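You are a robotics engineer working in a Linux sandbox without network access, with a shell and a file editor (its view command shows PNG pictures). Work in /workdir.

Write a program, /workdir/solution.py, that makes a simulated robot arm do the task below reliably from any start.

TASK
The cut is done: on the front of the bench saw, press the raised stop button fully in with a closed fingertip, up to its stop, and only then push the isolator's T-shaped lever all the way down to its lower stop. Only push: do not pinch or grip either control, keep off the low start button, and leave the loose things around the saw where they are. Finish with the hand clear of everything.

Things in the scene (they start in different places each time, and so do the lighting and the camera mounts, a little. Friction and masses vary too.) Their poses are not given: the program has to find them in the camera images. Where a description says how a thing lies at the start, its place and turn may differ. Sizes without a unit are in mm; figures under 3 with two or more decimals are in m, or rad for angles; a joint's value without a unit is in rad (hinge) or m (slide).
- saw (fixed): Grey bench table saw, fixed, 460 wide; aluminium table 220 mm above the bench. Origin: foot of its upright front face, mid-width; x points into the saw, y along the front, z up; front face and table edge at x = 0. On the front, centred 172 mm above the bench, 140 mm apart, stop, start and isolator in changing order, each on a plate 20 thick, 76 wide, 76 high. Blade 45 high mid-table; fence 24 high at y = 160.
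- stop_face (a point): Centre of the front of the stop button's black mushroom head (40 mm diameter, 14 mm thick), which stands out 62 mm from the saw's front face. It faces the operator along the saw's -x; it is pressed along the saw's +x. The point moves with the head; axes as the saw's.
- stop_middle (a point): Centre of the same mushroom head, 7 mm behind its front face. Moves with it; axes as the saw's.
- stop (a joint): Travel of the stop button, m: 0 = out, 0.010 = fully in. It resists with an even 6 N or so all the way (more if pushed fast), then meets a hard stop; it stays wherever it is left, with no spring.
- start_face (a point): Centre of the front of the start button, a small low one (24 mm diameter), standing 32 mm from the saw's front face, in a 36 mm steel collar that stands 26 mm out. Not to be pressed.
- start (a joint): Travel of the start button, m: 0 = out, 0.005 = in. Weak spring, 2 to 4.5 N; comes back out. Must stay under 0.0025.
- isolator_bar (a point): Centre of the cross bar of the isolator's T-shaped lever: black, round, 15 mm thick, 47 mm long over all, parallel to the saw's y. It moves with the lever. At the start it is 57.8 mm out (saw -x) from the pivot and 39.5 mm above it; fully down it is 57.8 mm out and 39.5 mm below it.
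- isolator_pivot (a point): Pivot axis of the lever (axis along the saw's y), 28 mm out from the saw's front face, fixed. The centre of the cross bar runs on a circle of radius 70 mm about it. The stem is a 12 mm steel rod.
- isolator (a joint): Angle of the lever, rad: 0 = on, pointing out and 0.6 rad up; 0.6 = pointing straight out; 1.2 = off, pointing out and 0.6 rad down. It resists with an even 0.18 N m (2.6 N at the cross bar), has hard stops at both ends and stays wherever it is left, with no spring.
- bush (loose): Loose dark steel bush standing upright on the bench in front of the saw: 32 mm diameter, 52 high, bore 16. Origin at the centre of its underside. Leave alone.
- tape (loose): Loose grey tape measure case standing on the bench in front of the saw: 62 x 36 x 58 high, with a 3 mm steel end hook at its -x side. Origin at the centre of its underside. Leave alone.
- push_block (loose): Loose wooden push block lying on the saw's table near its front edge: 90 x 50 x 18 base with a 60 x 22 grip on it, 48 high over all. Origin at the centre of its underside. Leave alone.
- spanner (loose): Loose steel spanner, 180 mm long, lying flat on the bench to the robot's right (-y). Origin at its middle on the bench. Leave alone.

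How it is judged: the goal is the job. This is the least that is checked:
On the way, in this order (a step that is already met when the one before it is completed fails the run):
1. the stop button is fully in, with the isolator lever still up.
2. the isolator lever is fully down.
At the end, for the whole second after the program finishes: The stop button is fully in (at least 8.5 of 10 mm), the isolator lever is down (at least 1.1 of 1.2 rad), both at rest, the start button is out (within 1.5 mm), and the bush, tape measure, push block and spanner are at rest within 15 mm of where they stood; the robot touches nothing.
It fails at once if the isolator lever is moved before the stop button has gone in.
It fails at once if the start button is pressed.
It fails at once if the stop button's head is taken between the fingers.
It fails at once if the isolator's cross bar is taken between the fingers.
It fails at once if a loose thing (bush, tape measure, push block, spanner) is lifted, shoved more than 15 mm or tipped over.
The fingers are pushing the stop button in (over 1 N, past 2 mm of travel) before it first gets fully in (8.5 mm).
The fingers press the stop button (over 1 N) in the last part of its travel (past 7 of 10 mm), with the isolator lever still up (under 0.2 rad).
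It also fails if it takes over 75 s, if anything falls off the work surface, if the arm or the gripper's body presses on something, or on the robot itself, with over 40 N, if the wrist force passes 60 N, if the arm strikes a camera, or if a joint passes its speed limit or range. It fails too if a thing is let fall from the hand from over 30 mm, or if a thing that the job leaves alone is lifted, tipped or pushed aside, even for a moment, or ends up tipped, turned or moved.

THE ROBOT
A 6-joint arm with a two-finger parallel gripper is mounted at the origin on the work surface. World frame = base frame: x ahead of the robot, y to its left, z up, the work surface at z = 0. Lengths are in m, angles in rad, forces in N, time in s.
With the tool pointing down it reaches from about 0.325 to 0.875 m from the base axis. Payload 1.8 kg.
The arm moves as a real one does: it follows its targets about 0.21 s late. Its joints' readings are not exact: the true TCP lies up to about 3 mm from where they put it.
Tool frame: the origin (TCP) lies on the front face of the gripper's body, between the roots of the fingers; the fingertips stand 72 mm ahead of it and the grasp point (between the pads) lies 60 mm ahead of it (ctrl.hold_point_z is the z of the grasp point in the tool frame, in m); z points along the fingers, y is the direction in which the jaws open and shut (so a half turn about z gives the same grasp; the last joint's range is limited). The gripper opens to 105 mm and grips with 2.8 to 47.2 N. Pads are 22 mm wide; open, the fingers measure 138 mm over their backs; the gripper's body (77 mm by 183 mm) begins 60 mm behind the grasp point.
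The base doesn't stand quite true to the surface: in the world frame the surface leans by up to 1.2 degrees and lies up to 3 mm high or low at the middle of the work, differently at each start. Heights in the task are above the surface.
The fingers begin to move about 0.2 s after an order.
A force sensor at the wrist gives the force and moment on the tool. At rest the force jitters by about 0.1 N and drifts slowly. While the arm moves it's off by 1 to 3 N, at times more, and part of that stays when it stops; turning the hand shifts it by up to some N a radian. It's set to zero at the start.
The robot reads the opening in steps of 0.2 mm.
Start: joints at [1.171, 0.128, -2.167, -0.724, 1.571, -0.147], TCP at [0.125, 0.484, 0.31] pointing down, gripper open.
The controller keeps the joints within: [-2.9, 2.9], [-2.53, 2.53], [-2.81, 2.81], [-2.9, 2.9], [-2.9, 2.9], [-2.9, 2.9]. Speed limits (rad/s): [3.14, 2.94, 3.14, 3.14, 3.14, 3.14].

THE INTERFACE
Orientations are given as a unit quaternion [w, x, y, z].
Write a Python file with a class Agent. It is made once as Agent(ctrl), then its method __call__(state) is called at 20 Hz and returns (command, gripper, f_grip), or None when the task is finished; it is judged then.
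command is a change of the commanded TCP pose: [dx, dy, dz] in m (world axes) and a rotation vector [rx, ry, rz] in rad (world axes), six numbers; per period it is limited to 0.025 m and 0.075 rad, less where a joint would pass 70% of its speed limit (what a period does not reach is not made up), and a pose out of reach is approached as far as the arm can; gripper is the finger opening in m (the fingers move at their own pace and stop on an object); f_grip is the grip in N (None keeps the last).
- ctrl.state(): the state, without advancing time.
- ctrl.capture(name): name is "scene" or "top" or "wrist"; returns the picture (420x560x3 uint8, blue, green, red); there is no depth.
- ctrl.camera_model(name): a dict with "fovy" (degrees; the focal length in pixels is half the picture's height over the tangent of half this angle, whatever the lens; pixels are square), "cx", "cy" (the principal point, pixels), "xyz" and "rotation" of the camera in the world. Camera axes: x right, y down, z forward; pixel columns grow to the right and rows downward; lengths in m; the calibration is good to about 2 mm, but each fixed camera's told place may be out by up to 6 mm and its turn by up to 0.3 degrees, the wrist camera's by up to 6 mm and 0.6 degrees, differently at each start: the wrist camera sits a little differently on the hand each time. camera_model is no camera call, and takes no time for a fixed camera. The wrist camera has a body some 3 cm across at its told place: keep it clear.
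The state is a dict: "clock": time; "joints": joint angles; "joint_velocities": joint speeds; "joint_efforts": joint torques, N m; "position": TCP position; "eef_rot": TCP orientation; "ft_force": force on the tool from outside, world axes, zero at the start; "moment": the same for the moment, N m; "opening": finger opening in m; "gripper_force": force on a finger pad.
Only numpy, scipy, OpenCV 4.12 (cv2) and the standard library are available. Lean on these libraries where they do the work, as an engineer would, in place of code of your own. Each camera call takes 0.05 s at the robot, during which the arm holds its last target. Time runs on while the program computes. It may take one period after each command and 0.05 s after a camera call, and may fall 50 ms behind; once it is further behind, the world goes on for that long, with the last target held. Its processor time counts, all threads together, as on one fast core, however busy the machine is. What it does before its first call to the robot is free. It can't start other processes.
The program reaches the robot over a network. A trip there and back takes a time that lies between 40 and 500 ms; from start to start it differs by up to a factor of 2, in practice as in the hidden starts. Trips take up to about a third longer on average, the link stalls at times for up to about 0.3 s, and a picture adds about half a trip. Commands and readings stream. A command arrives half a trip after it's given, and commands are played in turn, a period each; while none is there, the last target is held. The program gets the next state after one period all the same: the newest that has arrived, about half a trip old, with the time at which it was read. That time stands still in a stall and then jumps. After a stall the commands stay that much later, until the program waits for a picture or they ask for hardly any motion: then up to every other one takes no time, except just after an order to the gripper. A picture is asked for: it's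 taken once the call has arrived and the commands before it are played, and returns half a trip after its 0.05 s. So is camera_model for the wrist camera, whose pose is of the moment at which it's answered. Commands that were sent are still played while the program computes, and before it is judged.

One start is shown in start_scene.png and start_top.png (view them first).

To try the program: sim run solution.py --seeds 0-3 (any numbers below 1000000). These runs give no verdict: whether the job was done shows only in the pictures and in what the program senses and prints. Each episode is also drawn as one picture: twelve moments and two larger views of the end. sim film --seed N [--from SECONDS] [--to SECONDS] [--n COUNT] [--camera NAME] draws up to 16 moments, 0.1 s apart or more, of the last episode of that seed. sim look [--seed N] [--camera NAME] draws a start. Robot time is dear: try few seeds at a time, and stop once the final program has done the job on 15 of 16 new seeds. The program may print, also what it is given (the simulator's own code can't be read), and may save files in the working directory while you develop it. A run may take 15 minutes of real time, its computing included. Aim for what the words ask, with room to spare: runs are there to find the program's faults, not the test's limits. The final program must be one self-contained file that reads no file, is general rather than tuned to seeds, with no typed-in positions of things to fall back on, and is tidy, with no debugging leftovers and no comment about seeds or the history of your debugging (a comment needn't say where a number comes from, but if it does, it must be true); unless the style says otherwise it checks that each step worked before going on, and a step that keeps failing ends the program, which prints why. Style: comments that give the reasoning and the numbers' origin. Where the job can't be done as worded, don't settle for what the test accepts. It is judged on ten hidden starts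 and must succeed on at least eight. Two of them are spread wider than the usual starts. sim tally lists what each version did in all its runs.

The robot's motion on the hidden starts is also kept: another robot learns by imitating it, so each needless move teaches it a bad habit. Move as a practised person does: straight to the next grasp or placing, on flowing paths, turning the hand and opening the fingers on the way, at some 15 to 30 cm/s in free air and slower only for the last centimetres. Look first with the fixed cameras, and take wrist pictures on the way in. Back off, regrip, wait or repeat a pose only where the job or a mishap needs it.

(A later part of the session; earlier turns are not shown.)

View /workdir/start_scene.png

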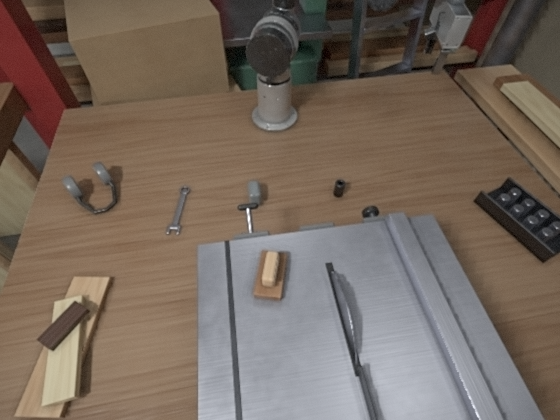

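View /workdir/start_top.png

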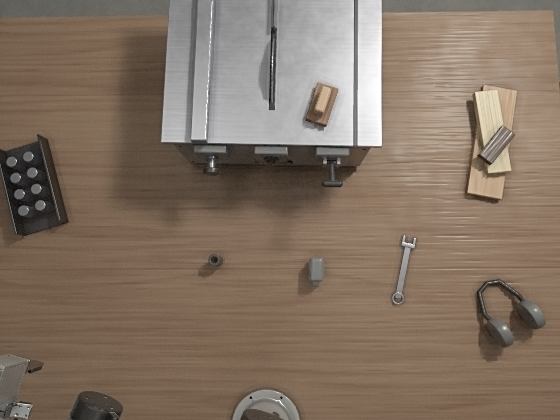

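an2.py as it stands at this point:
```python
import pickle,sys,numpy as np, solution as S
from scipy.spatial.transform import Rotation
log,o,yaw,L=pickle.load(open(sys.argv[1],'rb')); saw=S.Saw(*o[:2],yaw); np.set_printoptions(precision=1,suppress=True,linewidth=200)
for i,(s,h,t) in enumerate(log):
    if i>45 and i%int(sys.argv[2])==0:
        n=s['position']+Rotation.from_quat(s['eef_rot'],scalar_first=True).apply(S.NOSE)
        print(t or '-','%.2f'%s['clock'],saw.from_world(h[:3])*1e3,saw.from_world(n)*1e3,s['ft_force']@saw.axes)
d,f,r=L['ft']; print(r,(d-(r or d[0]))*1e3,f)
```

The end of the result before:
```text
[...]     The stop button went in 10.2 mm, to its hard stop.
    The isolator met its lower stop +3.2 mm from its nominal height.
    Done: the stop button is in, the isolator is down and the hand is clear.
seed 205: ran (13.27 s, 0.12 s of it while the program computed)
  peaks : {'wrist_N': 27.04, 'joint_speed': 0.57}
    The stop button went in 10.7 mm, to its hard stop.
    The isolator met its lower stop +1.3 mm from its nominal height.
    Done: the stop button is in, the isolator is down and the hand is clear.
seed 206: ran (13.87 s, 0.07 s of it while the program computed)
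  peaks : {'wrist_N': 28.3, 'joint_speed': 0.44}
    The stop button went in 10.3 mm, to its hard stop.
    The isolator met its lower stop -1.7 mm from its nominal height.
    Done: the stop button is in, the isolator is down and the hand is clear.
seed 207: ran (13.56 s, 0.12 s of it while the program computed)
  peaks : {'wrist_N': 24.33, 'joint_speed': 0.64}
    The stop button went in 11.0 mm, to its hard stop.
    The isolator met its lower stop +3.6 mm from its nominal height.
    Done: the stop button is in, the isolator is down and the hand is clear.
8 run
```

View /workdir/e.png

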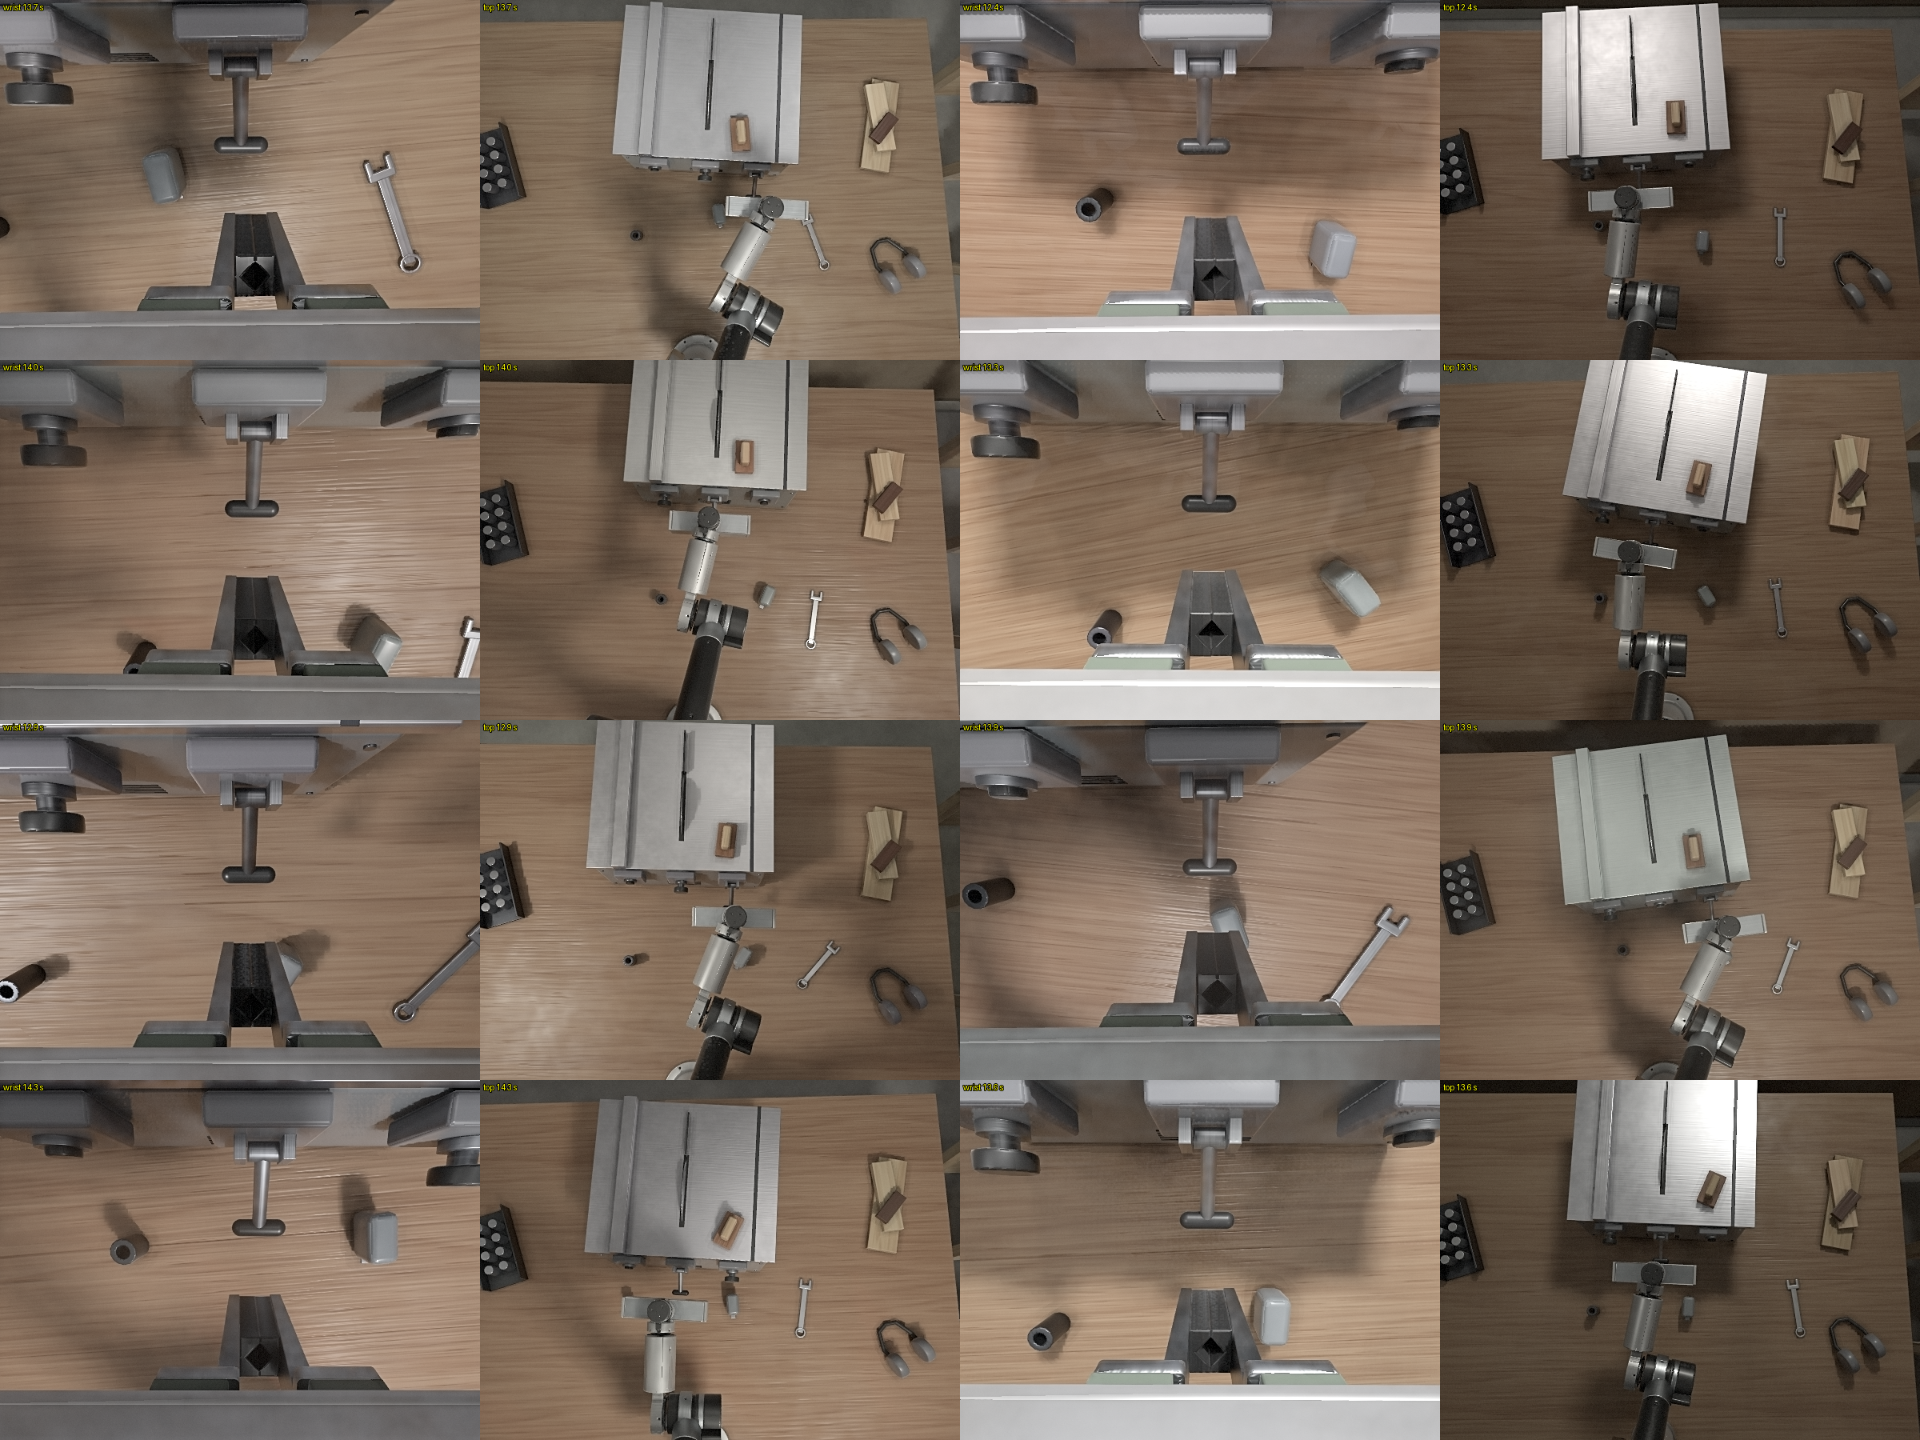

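```bash
cd /workdir; cat solution.py wrap.txt > dev.py; sim run dev.py --seeds 202 | grep -v drawn; python3 an2.py $(ls -t logs/* | head -1) 1 | awk '($2>4.3&&$2<6.4&&NR%2==0) || ($2>7.4 && $2<11.3) || NF>20'
```

```text
seed 202: ran (12.93 s, 0.1 s of it while the program computed)
  peaks (forces smoothed over 0.04 s; joint_speed as a share of its limit): {'wrist_N': 56.84, 'joint_speed': 0.66}
  printed:
      push end t=6.06 depth-clear 0.6 pitch 60
    The stop button went in 10.6 mm, to its hard stop.
      push end t=9.99 depth-clear 3.7 pitch 85
    The isolator met its lower stop -1.4 mm from its nominal height.
    Done: the stop button is in, the isolator is down and the hand is clear.
       614_27 -0.02 0.0 -0.14
1 run
push 4.31 [-62.3   0.  172. ] [-69.9  -0.7 172.4] [ 0.1 -0.   0.6]
push 4.42 [-60.7  -0.  172. ] [-68.4  -0.9 172.2] [ 0.2 -0.1  0.6]
push 4.51 [-59.3  -0.  172. ] [-67.1  -1.  172. ] [ 0.2 -0.   0.7]
push 4.62 [-57.8   0.  172. ] [-65.5  -1.1 171.9] [ 0.3 -0.2  0.6]
push 4.70 [-56.4   0.  172. ] [-64.2  -1.2 171.8] [ 0.4 -0.3  0.2]
push 4.81 [-54.9  -0.  172. ] [-62.6  -1.3 171.7] [ 0.4 -0.   0.4]
push 4.86 [-53.8   0.  172. ] [-62.   -1.4 171.6] [-6.1  0.5  2.5]
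push 4.97 [-53.1   0.  172. ] [-60.5  -1.4 171.5] [-6.   1.3  3.4]
push 5.12 [-52.6   0.  172. ] [-58.4  -1.5 171.5] [-5.9  3.   3.2]
push 5.20 [-52.3   0.  172. ] [-57.2  -1.6 171.5] [-6.1  3.9  3.2]
push 5.31 [-52.   0. 172.] [-55.7  -1.5 171.5] [-6.1  1.2  3.4]
push 5.40 [-51.7   0.  172. ] [-54.6  -1.5 171.5] [-6.   0.6  3. ]
push 5.50 [-51.4   0.  172. ] [-53.8  -1.5 171.5] [-5.8  1.   3.1]
push 5.62 [-51.1   0.  172. ] [-53.1  -1.5 171.5] [-5.8  0.7  3.1]
push 5.69 [-51.1   0.  172. ] [-52.8  -1.5 171.5] [-5.8  1.   2.9]
push 5.81 [-50.9   0.  172. ] [-52.4  -1.5 171.5] [-5.7  0.7  3.3]
push 5.91 [-50.7  -0.  172. ] [-52.1  -1.5 171.5] [-7.   0.5  3.4]
push 6.02 [-50.5   0.  172. ] [-52.   -1.4 171.4] [-10.3   0.1   5.1]
- 6.10 [-54.9  -0.  172.6] [-52.   -1.5 171.3] [-12.4  -0.1   6. ]
- 6.22 [-62.5  -0.9 177.3] [-52.   -1.4 171.3] [-14.5  -0.1   7. ]
- 6.31 [-67.7  -4.3 186.6] [-51.9  -1.4 171.3] [-16.9  -0.4   8.1]
push 7.43 [ -54.4 -140.   237.4] [-55.1 -96.4 240.7] [ 0.5 -0.8 -0.7]
push 7.50 [ -56.  -140.   235.8] [ -53.1 -105.8  243.2] [1.3 0.4 0.1]
push 7.55 [ -57.7 -140.   234.1] [ -51.6 -112.2  245.1] [ 1.1 -0.   0.8]
push 7.59 [ -59.4 -140.   232.5] [ -50.4 -117.   245.8] [ 1.  -0.1 -0.1]
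push 7.61 [ -61.1 -140.   230.8] [ -50.  -118.9  245.8] [ 0.9 -0.6 -0. ]
push 7.71 [ -62.8 -140.   229.1] [ -48.9 -127.8  242.7] [ 0.7 -0.2  0.2]
push 7.74 [ -64.5 -140.   227.5] [ -49.4 -129.7  240.6] [ 0.4 -0.4 -0.4]
push 7.79 [ -66.1 -140.   225.8] [ -49.9 -131.9  238.1] [ 0.7 -0.6 -0.1]
push 7.84 [ -67.8 -140.   224.2] [ -50.1 -133.5  236.8] [ 0.4 -0.4 -1.2]
push 7.91 [ -69.5 -140.   222.5] [ -49.9 -135.2  236.9] [ 1.3 -0.6  0.2]
push 7.97 [ -71.2 -140.   220.9] [ -51.6 -135.8  235.2] [ 0.8 -0.3  0.2]
push 8.02 [ -72.9 -140.   219.2] [ -53.8 -135.9  233.1] [ 0.5  0.2 -0.1]
push 8.07 [ -74.5 -140.   217.6] [ -55.9 -135.9  231.1] [ 0.8  0.1 -0.2]
push 8.11 [ -76.  -140.   215.9] [ -57.5 -136.   229.6] [ 1.  -0.1  0.1]
push 8.16 [ -77.4 -140.   214.3] [ -59.4 -136.   227.8] [ 0.8 -0.4 -0.3]
push 8.22 [ -78.7 -140.   212.7] [ -61.5 -136.1  226. ] [ 0.5 -0.2 -0.1]
push 8.27 [ -80.2 -140.   210.9] [ -63.2 -136.1  224.4] [ 0.5 -0.   0.2]
push 8.31 [ -81.7 -140.   208.8] [ -64.7 -136.2  222.9] [ 0.7  0.1 -0.3]
push 8.36 [ -83.2 -140.   206.5] [ -66.5 -136.2  221. ] [ 0.8 -0.1 -0.4]
push 8.41 [ -84.8 -140.   203.8] [ -68.  -136.2  219.4] [2.  0.7 1.7]
push 8.45 [ -86.4 -140.   200.8] [ -69.1 -136.3  218.2] [2.5 0.4 1.7]
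push 8.52 [ -88.  -140.   197.5] [ -71.4 -136.4  215.9] [ 3.  -0.5  1.7]
push 8.55 [ -89.5 -140.   193.7] [ -72.5 -136.4  214.7] [ 2.9 -0.4  1.6]
push 8.60 [ -90.7 -140.   189.8] [ -74.2 -136.4  213. ] [ 2.3 -0.7  2. ]
push 8.67 [ -91.6 -140.   185.9] [ -76.3 -136.4  210.6] [ 2.4 -0.2  1.9]
push 8.69 [ -92.2 -140.   182.1] [ -77.  -136.4  209.8] [ 2.3 -0.4  1.9]
push 8.74 [ -92.6 -140.   178.3] [ -78.4 -136.4  208. ] [ 2.1 -0.3  1.9]
push 8.81 [ -92.6 -140.   174.6] [ -80.3 -136.4  205.5] [ 2.1 -0.1  1.4]
push 8.82 [ -92.4 -140.   170.8] [ -80.8 -136.4  204.8] [2.2 0.1 1.6]
push 8.88 [ -91.8 -140.   167.1] [ -82.4 -136.4  202.5] [ 2.6 -0.1  1.8]
push 8.96 [ -91.2 -140.   164.1] [ -84.9 -136.5  197.9] [ 2.9 -0.   2.6]
push 8.98 [ -90.2 -140.   160.4] [ -85.7 -136.5  196.4] [ 2.8 -0.1  2.6]
push 9.05 [ -89.1 -140.   156.8] [ -87.7 -136.5  191.8] [ 2.6 -0.2  2.5]
push 9.05 [ -87.9 -140.   153.7] [ -87.7 -136.5  191.8] [ 2.6 -0.2  2.5]
push 9.17 [ -86.9 -140.   151.3] [ -90.2 -136.4  183.1] [2.7 0.1 2.4]
push 9.17 [ -86.  -140.   149.4] [ -90.2 -136.4  183.1] [2.7 0.1 2.4]
push 9.21 [ -85.2 -140.   147.9] [ -90.9 -136.4  179.9] [2.5 0.1 2.3]
push 9.28 [ -84.6 -140.   146.7] [ -91.4 -136.4  174.3] [3.2 0.3 2.1]
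push 9.36 [ -84.1 -140.   145.7] [ -91.6 -136.4  168.7] [ 3.  -0.4  2. ]
push 9.39 [ -83.6 -140.   144.9] [ -91.6 -136.3  166.4] [ 3.  -0.3  2.4]
push 9.47 [ -83.3 -140.   144.3] [ -91.1 -136.4  162.3] [1.6 0.5 2.5]
push 9.51 [ -83.  -140.   143.8] [ -90.7 -136.5  159.9] [1.  1.6 2.4]
push 9.52 [ -82.7 -140.   143.4] [ -90.6 -136.5  159.4] [0.6 1.7 2.5]
push 9.57 [ -82.5 -140.   143.1] [ -90.  -136.6  156.3] [0.4 2.1 3. ]
push 9.66 [ -82.4 -140.   142.9] [ -88.8 -137.1  150.4] [2.6 1.2 3.2]
push 9.71 [ -82.2 -140.   142.7] [ -88.3 -137.2  147.4] [3.6 0.7 3.7]
push 9.76 [ -82.1 -140.   142.5] [ -88.1 -137.4  144.8] [4.  0.5 3.7]
push 9.79 [ -82.1 -140.   142.4] [ -88.  -137.4  143.3] [4.  0.2 4. ]
push 9.84 [ -82.  -140.   142.2] [ -87.8 -137.5  141.4] [4.  0.2 4.4]
push 9.92 [ -81.9 -140.   142.1] [ -87.4 -137.6  139.5] [1.7 0.9 3.5]
push 9.95 [ -81.8 -140.   141.9] [ -87.  -137.7  138.9] [0.1 2.5 4.6]
- 9.99 [ -82.3 -140.   143.3] [ -86.5 -137.7  138.5] [-10.9   3.2  13.9]
- 10.04 [ -83.5 -140.   146.1] [ -86.3 -137.6  138.2] [-18.9   1.8  21.3]
- 10.11 [ -85.2 -140.   150.2] [ -86.1 -137.7  137.9] [-24.5   3.4  26.3]
- 10.12 [ -87.5 -140.   155.7] [ -86.1 -137.7  137.8] [-25.6   3.6  27.6]
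- 10.18 [ -90.3 -140.   162.7] [ -86.  -137.7  137.7] [-29.    4.3  30.5]
- 10.26 [ -93.7 -140.   170.9] [ -85.9 -137.8  137.5] [-33.3   4.8  34.7]
- 10.31 [ -97.3 -140.   179.7] [ -85.8 -137.8  137.4] [-35.6   5.2  36.5]
- 10.36 [-100.7 -140.   187.8] [ -85.8 -137.8  137.3] [-37.3   5.8  38.5]
- 10.41 [-103.7 -140.   195.1] [ -85.7 -137.8  137.3] [-38.9   5.9  40.2]
- 10.46 [-106.4 -140.   201.7] [ -85.7 -137.8  137.2] [-39.2   5.9  40.5]
- 10.48 [-108.8 -140.   207.6] [ -85.7 -137.8  137.3] [-39.1   5.9  40.5]
- 10.53 [-110.9 -140.   212.8] [ -85.7 -137.8  137.3] [-38.5   5.9  39. ]
- 10.57 [-112.8 -140.   217.2] [ -85.9 -137.8  137.7] [-31.9   4.   27.8]
- 10.63 [-114.3 -140.   220.8] [ -86.7 -137.4  139.2] [-1.5 -2.2  0.9]
- 10.71 [-115.4 -140.   223.7] [ -88.3 -136.7  144.7] [ 0.3 -0.  -1. ]
- 10.76 [-116.3 -140.   225.7] [ -89.4 -136.3  151.3] [ 1.1 -0.5 -0.7]
- 10.81 [-116.8 -140.   226.9] [ -90.6 -135.9  159.7] [ 0.6 -0.4 -0.6]
- 10.87 [-116.8 -140.   226.9] [ -92.8 -135.   170.1] [1.4 0.2 0.3]
- 10.90 [-116.8 -140.   226.9] [ -94.5 -134.7  175.8] [0.9 0.  0. ]
- 10.97 [-116.8 -140.   226.9] [ -98.1 -134.5  186.5] [ 1.  -0.3  0.2]
- 11.01 [-116.8 -140.   226.9] [-100.2 -134.6  192.6] [ 0.5 -0.7 -0.4]
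- 11.06 [-116.8 -140.   226.9] [-102.6 -134.6  199. ] [ 0.5 -0.3  0.4]
- 11.11 [-116.8 -140.   226.9] [-104.9 -134.7  204.6] [ 1.  -0.3  0.5]
- 11.15 [-116.8 -140.   226.9] [-106.7 -134.6  208.5] [ 0.8 -0.   0.5]
- 11.20 [-116.8 -140.   226.9] [-108.6 -134.5  212.4] [ 0.8 -0.6  0.5]
- 11.26 [-116.8 -140.   226.9] [-110.8 -134.4  215.8] [ 0.8 -0.2 -0.2]
-0.17246721472630425 [-20.1 -18.1 -15.7 -14.3 -14.4 -12.9 -11.   -9.1  -7.8  -6.2  -4.5  -3.1  -1.8   0.    1.5   2.6   4.6   5.7   7.3   9.4  10.2  11.9  14.3  14.9  17.1  21.3] [ 0.6 -0.1  0.3 -0.7  0.9  0.6  0.2  0.3  0.7  0.3  0.2  0.4  0.2  0.1  2.5  2.8  3.1  2.9  3.   3.   2.9  2.7  2.3  2.6  2.9  3.8]
```

```bash
cd /workdir; cat > an4.py <<'E'
import pickle,sys,numpy as np, solution as S, ik
from scipy.spatial.transform import Rotation
np.set_printoptions(precision=1,suppress=True,linewidth=200,floatmode='fixed')
log,o,yaw,L=pickle.load(open(sys.argv[1],'rb')); saw=S.Saw(*o[:2],yaw)
C=np.array([ik.ik(S.tool_pose(h)[0],S.tool_pose(h)[1].as_matrix())[:4] for s,h,t in log])
Q=np.array([s['joints'][:4] for s,h,t in log]); T=np.array([s['clock'] for s,h,t in log])
i=np.arange(len(T)); t0=np.median(T-i*.05); print(t0)
for k in range(int(sys.argv[2]),len(T)-8,2):
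    u=(T[k]-t0-float(sys.argv[3]))/.05
    c=np.array([np.interp(u,i,C[:,j]) for j in range(4)]); v=np.array([np.interp(u,i,np.gradient(C[:,j])/.05) for j in range(4)])
    print('%.2f'%T[k],'cmd',c*1e3,'v',v*1e3,'err',(Q[k]-c)*1e3,'F %.0f'%np.linalg.norm(log[k][0]['ft_force']))
E
python3 an4.py logs/614_27.pkl 40 0.52
```

```text
0.4582999999999995
2.45 cmd [  360.6   -49.3 -2560.0 -1156.9] v [-635.9  296.0 -199.1 -722.6] err [  8.3 -12.2   4.0   3.7] F 1
2.56 cmd [  292.7   -10.9 -2580.7 -1241.6] v [-617.9  415.8 -182.2 -843.3] err [  9.1 -13.4   4.1   5.2] F 0
2.66 cmd [  231.9    36.6 -2598.0 -1331.8] v [-597.0  537.3 -162.4 -963.9] err [  9.2 -14.8   4.2   6.3] F 2
2.77 cmd [  168.6   102.4 -2614.2 -1443.6] v [ -570.3   679.7  -133.5 -1100.9] err [  9.2 -16.5   4.4   7.6] F 1
2.86 cmd [  117.5   170.5 -2625.0 -1549.9] v [ -544.7   806.9   -99.5 -1216.7] err [  8.9 -18.2   4.4   9.0] F 1
2.96 cmd [   64.5   258.3 -2632.5 -1677.6] v [ -511.5   944.2   -47.8 -1329.2] err [  8.9 -20.5   4.6  11.9] F 0
3.05 cmd [   19.9   348.7 -2634.2 -1801.3] v [ -451.2   998.6    14.9 -1326.5] err [  9.3 -24.1   4.6  17.9] F 1
3.15 cmd [  -21.0   447.7 -2629.0 -1928.8] v [ -367.9   967.9    88.3 -1207.2] err [  8.6 -26.0  -0.5  22.3] F 2
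3.23 cmd [  -49.0   526.2 -2619.3 -2024.1] v [ -301.0   900.0   148.6 -1058.5] err [  7.9 -26.8  -6.7  25.2] F 1
3.36 cmd [  -80.2   628.1 -2595.1 -2137.1] v [-198.6  707.1  235.7 -723.5] err [  6.4 -26.8  -8.4  27.7] F 1
3.47 cmd [  -96.5   691.1 -2565.8 -2194.1] v [ -99.4  423.4  296.5 -291.0] err [  5.2 -26.3 -10.2  29.7] F 1
3.55 cmd [ -101.6   715.2 -2540.5 -2202.8] v [-31.1 174.1 294.7  42.4] err [  3.5 -22.2 -12.7  23.8] F 1
3.65 cmd [ -102.2   722.0 -2513.9 -2186.9] v [  5.9  11.2 221.5 195.4] err [  1.4 -14.7 -12.0   6.9] F 1
3.75 cmd [ -101.3   721.1 -2496.9 -2169.4] v [  6.7 -10.1 113.9 123.0] err [ 0.5 -9.6 -9.6 -9.4] F 1
3.86 cmd [ -100.9   720.4 -2489.8 -2161.6] v [ 3.1 -4.6 50.2 54.6] err [ 0.0 -6.7 -4.9 -6.1] F 0
3.97 cmd [ -100.6   720.0 -2484.3 -2155.7] v [ 3.1 -4.1 50.2 54.2] err [-0.3 -4.1 -2.5 -3.3] F 1
4.05 cmd [ -100.3   719.6 -2480.1 -2151.2] v [ 3.0 -3.8 50.2 53.9] err [-0.6 -2.6 -1.5 -2.1] F 0
4.15 cmd [ -100.0   719.3 -2475.1 -2145.9] v [ 3.0 -3.4 50.2 53.5] err [-0.9 -1.5 -1.0 -1.2] F 0
4.23 cmd [  -99.8   719.0 -2471.0 -2141.4] v [ 2.8 -2.9 46.6 49.5] err [-1.1 -1.0 -0.9 -1.1] F 1
4.36 cmd [  -99.5   718.7 -2466.2 -2136.4] v [ 2.2 -2.1 37.4 39.3] err [-1.4 -0.7 -0.4 -0.3] F 1
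4.46 cmd [  -99.2   718.5 -2461.9 -2131.9] v [ 2.8 -2.3 46.8 49.0] err [-1.7 -0.5 -0.1  0.1] F 1
4.55 cmd [  -99.0   718.3 -2457.5 -2127.3] v [ 2.7 -2.0 47.1 49.0] err [-1.9 -0.3 -0.2  0.0] F 1
4.65 cmd [  -98.7   718.1 -2452.8 -2122.4] v [ 2.7 -1.7 47.4 49.0] err [-2.2 -0.1 -0.3  0.1] F 1
4.75 cmd [  -98.4   718.0 -2448.2 -2117.6] v [ 2.7 -1.4 46.4 47.7] err [-2.5  0.1 -0.2  0.2] F 0
4.85 cmd [  -98.2   717.8 -2443.4 -2112.7] v [ 2.8 -1.1 48.3 49.4] err [-2.7  0.2 -0.6  0.2] F 6
4.91 cmd [  -98.0   717.8 -2440.6 -2109.9] v [ 2.7 -0.9 47.6 48.5] err [-2.9  0.2 -1.4 -0.5] F 7
5.07 cmd [  -97.6   717.7 -2433.3 -2102.5] v [ 2.6 -0.5 46.3 46.7] err [-3.2  0.3 -1.4 -0.7] F 7
5.17 cmd [  -97.3   717.6 -2428.6 -2097.8] v [ 2.5 -0.2 45.4 45.5] err [-3.5  0.4 -1.5 -0.7] F 8
5.22 cmd [  -97.2   717.6 -2426.3 -2095.5] v [ 2.5 -0.1 45.3 45.3] err [-3.6  0.4 -1.5 -0.6] F 8
5.35 cmd [  -96.9   717.6 -2420.3 -2089.5] v [ 2.2  0.2 39.1 38.8] err [-3.2  0.4 -1.8 -1.0] F 7
5.46 cmd [  -96.7   717.7 -2417.0 -2086.2] v [ 1.3  0.2 24.1 23.9] err [-3.2  0.3 -1.7 -0.9] F 7
5.57 cmd [  -96.6   717.7 -2415.0 -2084.2] v [ 0.8  0.2 14.9 14.6] err [-3.2  0.3 -1.5 -0.6] F 7
5.67 cmd [  -96.5   717.7 -2413.8 -2083.0] v [ 0.5  0.1 10.1  9.9] err [-3.2  0.3 -1.3 -0.3] F 7
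5.77 cmd [  -96.4   717.7 -2412.8 -2082.1] v [0.5 0.1 9.4 9.3] err [-3.2  0.3 -1.1 -0.1] F 7
5.85 cmd [  -96.4   717.7 -2412.0 -2081.3] v [0.5 0.1 9.4 9.3] err [-3.2  0.3 -1.0 -0.1] F 6
5.97 cmd [  -96.3   717.7 -2410.9 -2080.2] v [0.5 0.2 9.4 9.3] err [-3.2  0.2 -1.4 -0.2] F 10
6.06 cmd [  -96.3   717.8 -2410.1 -2079.4] v [0.5 0.2 9.4 9.3] err [-3.3  0.2 -2.0 -0.5] F 13
6.15 cmd [  -96.3   717.8 -2409.3 -2078.7] v [0.2 0.1 4.5 4.4] err [-3.3  0.2 -2.6 -1.0] F 15
6.26 cmd [  -96.2   717.8 -2409.1 -2078.4] v [0.2 0.1 4.6 4.5] err [-3.3  0.2 -2.7 -0.8] F 17
6.36 cmd [  -96.2   717.8 -2408.5 -2077.8] v [0.3 0.1 6.0 5.9] err [-3.3  0.1 -3.1 -1.0] F 20
6.47 cmd [  -96.2   717.8 -2407.6 -2077.0] v [0.4 0.1 6.8 6.6] err [-3.3  0.1 -3.9 -1.8] F 21
6.56 cmd [  -96.3   717.4 -2410.1 -2078.8] v [ -5.3 -38.9 -99.3 -39.8] err [-3.2 -0.7 -1.6  2.7] F 12
6.66 cmd [  -97.4   701.0 -2427.8 -2071.3] v [ -20.1 -384.1 -199.7  389.8] err [-2.1 -8.2  7.7 39.1] F 1
6.76 cmd [ -100.9   638.4 -2442.8 -1990.5] v [ -59.5 -848.4  -57.4 1242.9] err [ 1.3 -7.8 16.6 51.8] F 0
6.87 cmd [ -111.7   523.8 -2435.0 -1805.9] v [ -154.3 -1209.1   235.3  2130.6] err [ 4.1  7.5 12.9 33.9] F 1
6.96 cmd [ -130.9   409.3 -2399.2 -1586.2] v [ -265.1 -1199.1   539.2  2534.3] err [ 6.6 28.0  6.4 -9.1] F 1
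7.06 cmd [ -163.5   302.8 -2330.8 -1330.5] v [-372.6 -860.8  773.2 2407.3] err [ 11.4  43.2  -7.8 -61.0] F 1
7.16 cmd [ -202.2   240.9 -2253.0 -1122.6] v [-376.0 -402.3  723.2 1691.9] err [ 16.0  41.1 -22.9 -89.6] F 1
7.27 cmd [ -240.6   215.5 -2182.9  -977.7] v [-329.6 -113.9  566.8 1045.3] err [ 17.5  31.4 -30.2 -89.4] F 1
7.35 cmd [ -266.4   211.6 -2140.7  -906.1] v [-288.7   -1.4  453.3  710.4] err [ 17.4  25.9 -32.2 -82.4] F 1
7.43 cmd [ -288.7   214.5 -2107.1  -857.6] v [-246.1   64.6  350.0  458.4] err [ 17.1  21.9 -33.1 -76.1] F 1
7.55 cmd [ -313.8   225.3 -2074.3  -820.8] v [-184.4  111.1  218.6  198.6] err [ 16.4  11.9 -32.8 -68.8] F 1
7.61 cmd [ -323.6   232.2 -2063.4  -812.4] v [-151.9  122.7  152.9   90.8] err [ 15.6   8.6 -32.5 -66.6] F 1
7.74 cmd [ -338.3   248.5 -2054.5  -815.5] v [ -63.5   98.5  -33.4 -119.8] err [ 12.3   6.8 -32.7 -59.3] F 1
7.84 cmd [ -341.8   254.5 -2064.1  -830.6] v [ -19.5   20.0 -116.0 -135.1] err [  8.9   8.2 -23.2 -45.3] F 1
7.97 cmd [ -344.0   254.3 -2080.9  -847.1] v [ -20.0   -3.7 -147.4 -143.1] err [  6.5   9.8 -18.4 -49.2] F 1
8.07 cmd [ -346.1   254.0 -2095.6  -861.5] v [ -20.2   -1.8 -146.7 -144.3] err [  5.8  10.1 -20.6 -50.4] F 1
8.16 cmd [ -347.9   253.9 -2109.0  -874.7] v [ -20.5    0.0 -146.0 -145.4] err [  5.5  10.1 -22.0 -51.7] F 1
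8.27 cmd [ -350.2   254.0 -2124.7  -890.6] v [ -20.8    2.3 -145.1 -146.8] err [  5.3  10.0 -22.7 -52.9] F 0
8.36 cmd [ -352.1   254.3 -2138.0  -904.1] v [ -21.0    4.2 -144.4 -148.1] err [  5.2  11.0 -23.1 -53.8] F 1
8.45 cmd [ -354.0   254.8 -2151.2  -917.7] v [ -21.2    6.2 -143.8 -149.4] err [  5.2  12.0 -22.6 -55.6] F 3
8.55 cmd [ -356.1   255.6 -2165.4  -932.7] v [ -20.5   11.2 -138.3 -148.9] err [  5.2  12.7 -22.3 -55.7] F 3
8.67 cmd [ -358.4   257.5 -2180.8  -949.9] v [ -18.2   21.0 -125.1 -145.6] err [  5.2  13.4 -22.5 -55.9] F 3
8.74 cmd [ -359.7   259.3 -2190.1  -961.0] v [ -18.3   30.3 -128.5 -158.3] err [  5.1  13.8 -22.8 -56.5] F 3
8.82 cmd [ -361.3   262.4 -2201.5  -975.4] v [ -20.1   47.2 -145.5 -192.1] err [  5.2  14.4 -22.6 -57.2] F 3
8.96 cmd [ -364.1   271.5 -2222.6 -1005.5] v [ -21.5   93.2 -168.5 -261.0] err [  5.3  15.6 -22.0 -57.9] F 4
9.05 cmd [ -366.1   282.1 -2238.5 -1032.0] v [ -19.7  139.8 -173.0 -312.2] err [  5.4  16.4 -20.9 -57.5] F 4
9.17 cmd [ -367.9   301.1 -2256.9 -1069.3] v [ -11.3  180.3 -133.6 -313.6] err [  5.4  17.1 -19.2 -55.8] F 4
9.21 cmd [ -368.3   308.9 -2262.1 -1082.2] v [  -7.9  190.9 -116.5 -307.2] err [  5.4  17.3 -19.0 -55.7] F 3
9.36 cmd [ -368.6   340.2 -2275.0 -1126.4] v [   3.8  224.6  -56.0 -280.6] err [  5.2  17.4 -18.2 -54.3] F 4
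9.47 cmd [ -367.9   363.9 -2278.7 -1153.8] v [  10.2  220.4  -14.7 -235.4] err [  4.5  13.5 -18.3 -49.8] F 3
9.52 cmd [ -367.3   375.6 -2279.1 -1166.0] v [  13.7  243.9   -0.5 -244.8] err [  3.9  11.2 -18.9 -48.1] F 3
9.66 cmd [ -365.1   407.1 -2276.7 -1195.2] v [  13.6  171.8   25.2 -147.0] err [  1.8   9.9 -21.3 -48.4] F 4
9.76 cmd [ -364.0   421.0 -2274.2 -1206.6] v [ 10.1 112.4  24.4 -88.3] err [  0.6  13.5 -23.8 -52.2] F 5
9.84 cmd [ -363.2   428.8 -2272.3 -1212.6] v [  7.5  78.3  20.2 -58.3] err [ -0.1  15.6 -25.7 -54.3] F 6
9.95 cmd [ -362.6   435.5 -2270.4 -1217.4] v [  4.9  48.8  14.2 -34.7] err [ -0.8  17.4 -25.4 -54.5] F 5
10.04 cmd [ -362.2   439.2 -2269.3 -1220.0] v [  3.4  32.5  10.1 -22.5] err [ -0.2  17.5 -25.6 -56.0] F 29
10.12 cmd [ -362.0   441.4 -2268.6 -1221.5] v [  2.4  22.4   7.1 -15.3] err [ -0.2  17.0 -26.4 -57.2] F 38
10.26 cmd [ -361.7   443.7 -2267.9 -1223.0] v [ 1.4 12.8  4.3 -8.5] err [ -0.1  16.6 -27.3 -58.5] F 48
10.36 cmd [ -361.6   444.8 -2267.5 -1223.8] v [ 1.2 11.1  3.8 -7.3] err [ -0.1  16.3 -27.7 -59.2] F 54
10.46 cmd [ -361.5   445.9 -2267.1 -1224.5] v [ -1.4 -21.9  -2.5  19.5] err [ -0.1  15.7 -28.1 -59.1] F 57
10.53 cmd [ -361.9   440.2 -2268.1 -1219.7] v [ -12.1 -158.3  -26.4  132.3] err [  0.3  21.3 -27.2 -63.9] F 55
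10.63 cmd [ -363.9   414.5 -2272.1 -1198.0] v [ -27.4 -357.0  -50.8  306.9] err [  2.2  38.0 -22.7 -72.4] F 3
10.76 cmd [ -368.6   353.9 -2279.1 -1144.3] v [ -46.2 -585.9  -50.7  536.6] err [  7.0  56.3 -15.7 -82.9] F 1
10.87 cmd [ -373.8   288.4 -2282.9 -1082.4] v [ -45.8 -561.5  -16.0  546.9] err [ 12.3  62.3 -13.1 -93.6] F 1
10.97 cmd [ -378.0   237.7 -2283.0 -1031.7] v [ -38.2 -453.1    9.4  463.7] err [ 14.0  57.2 -15.7 -95.0] F 1
```

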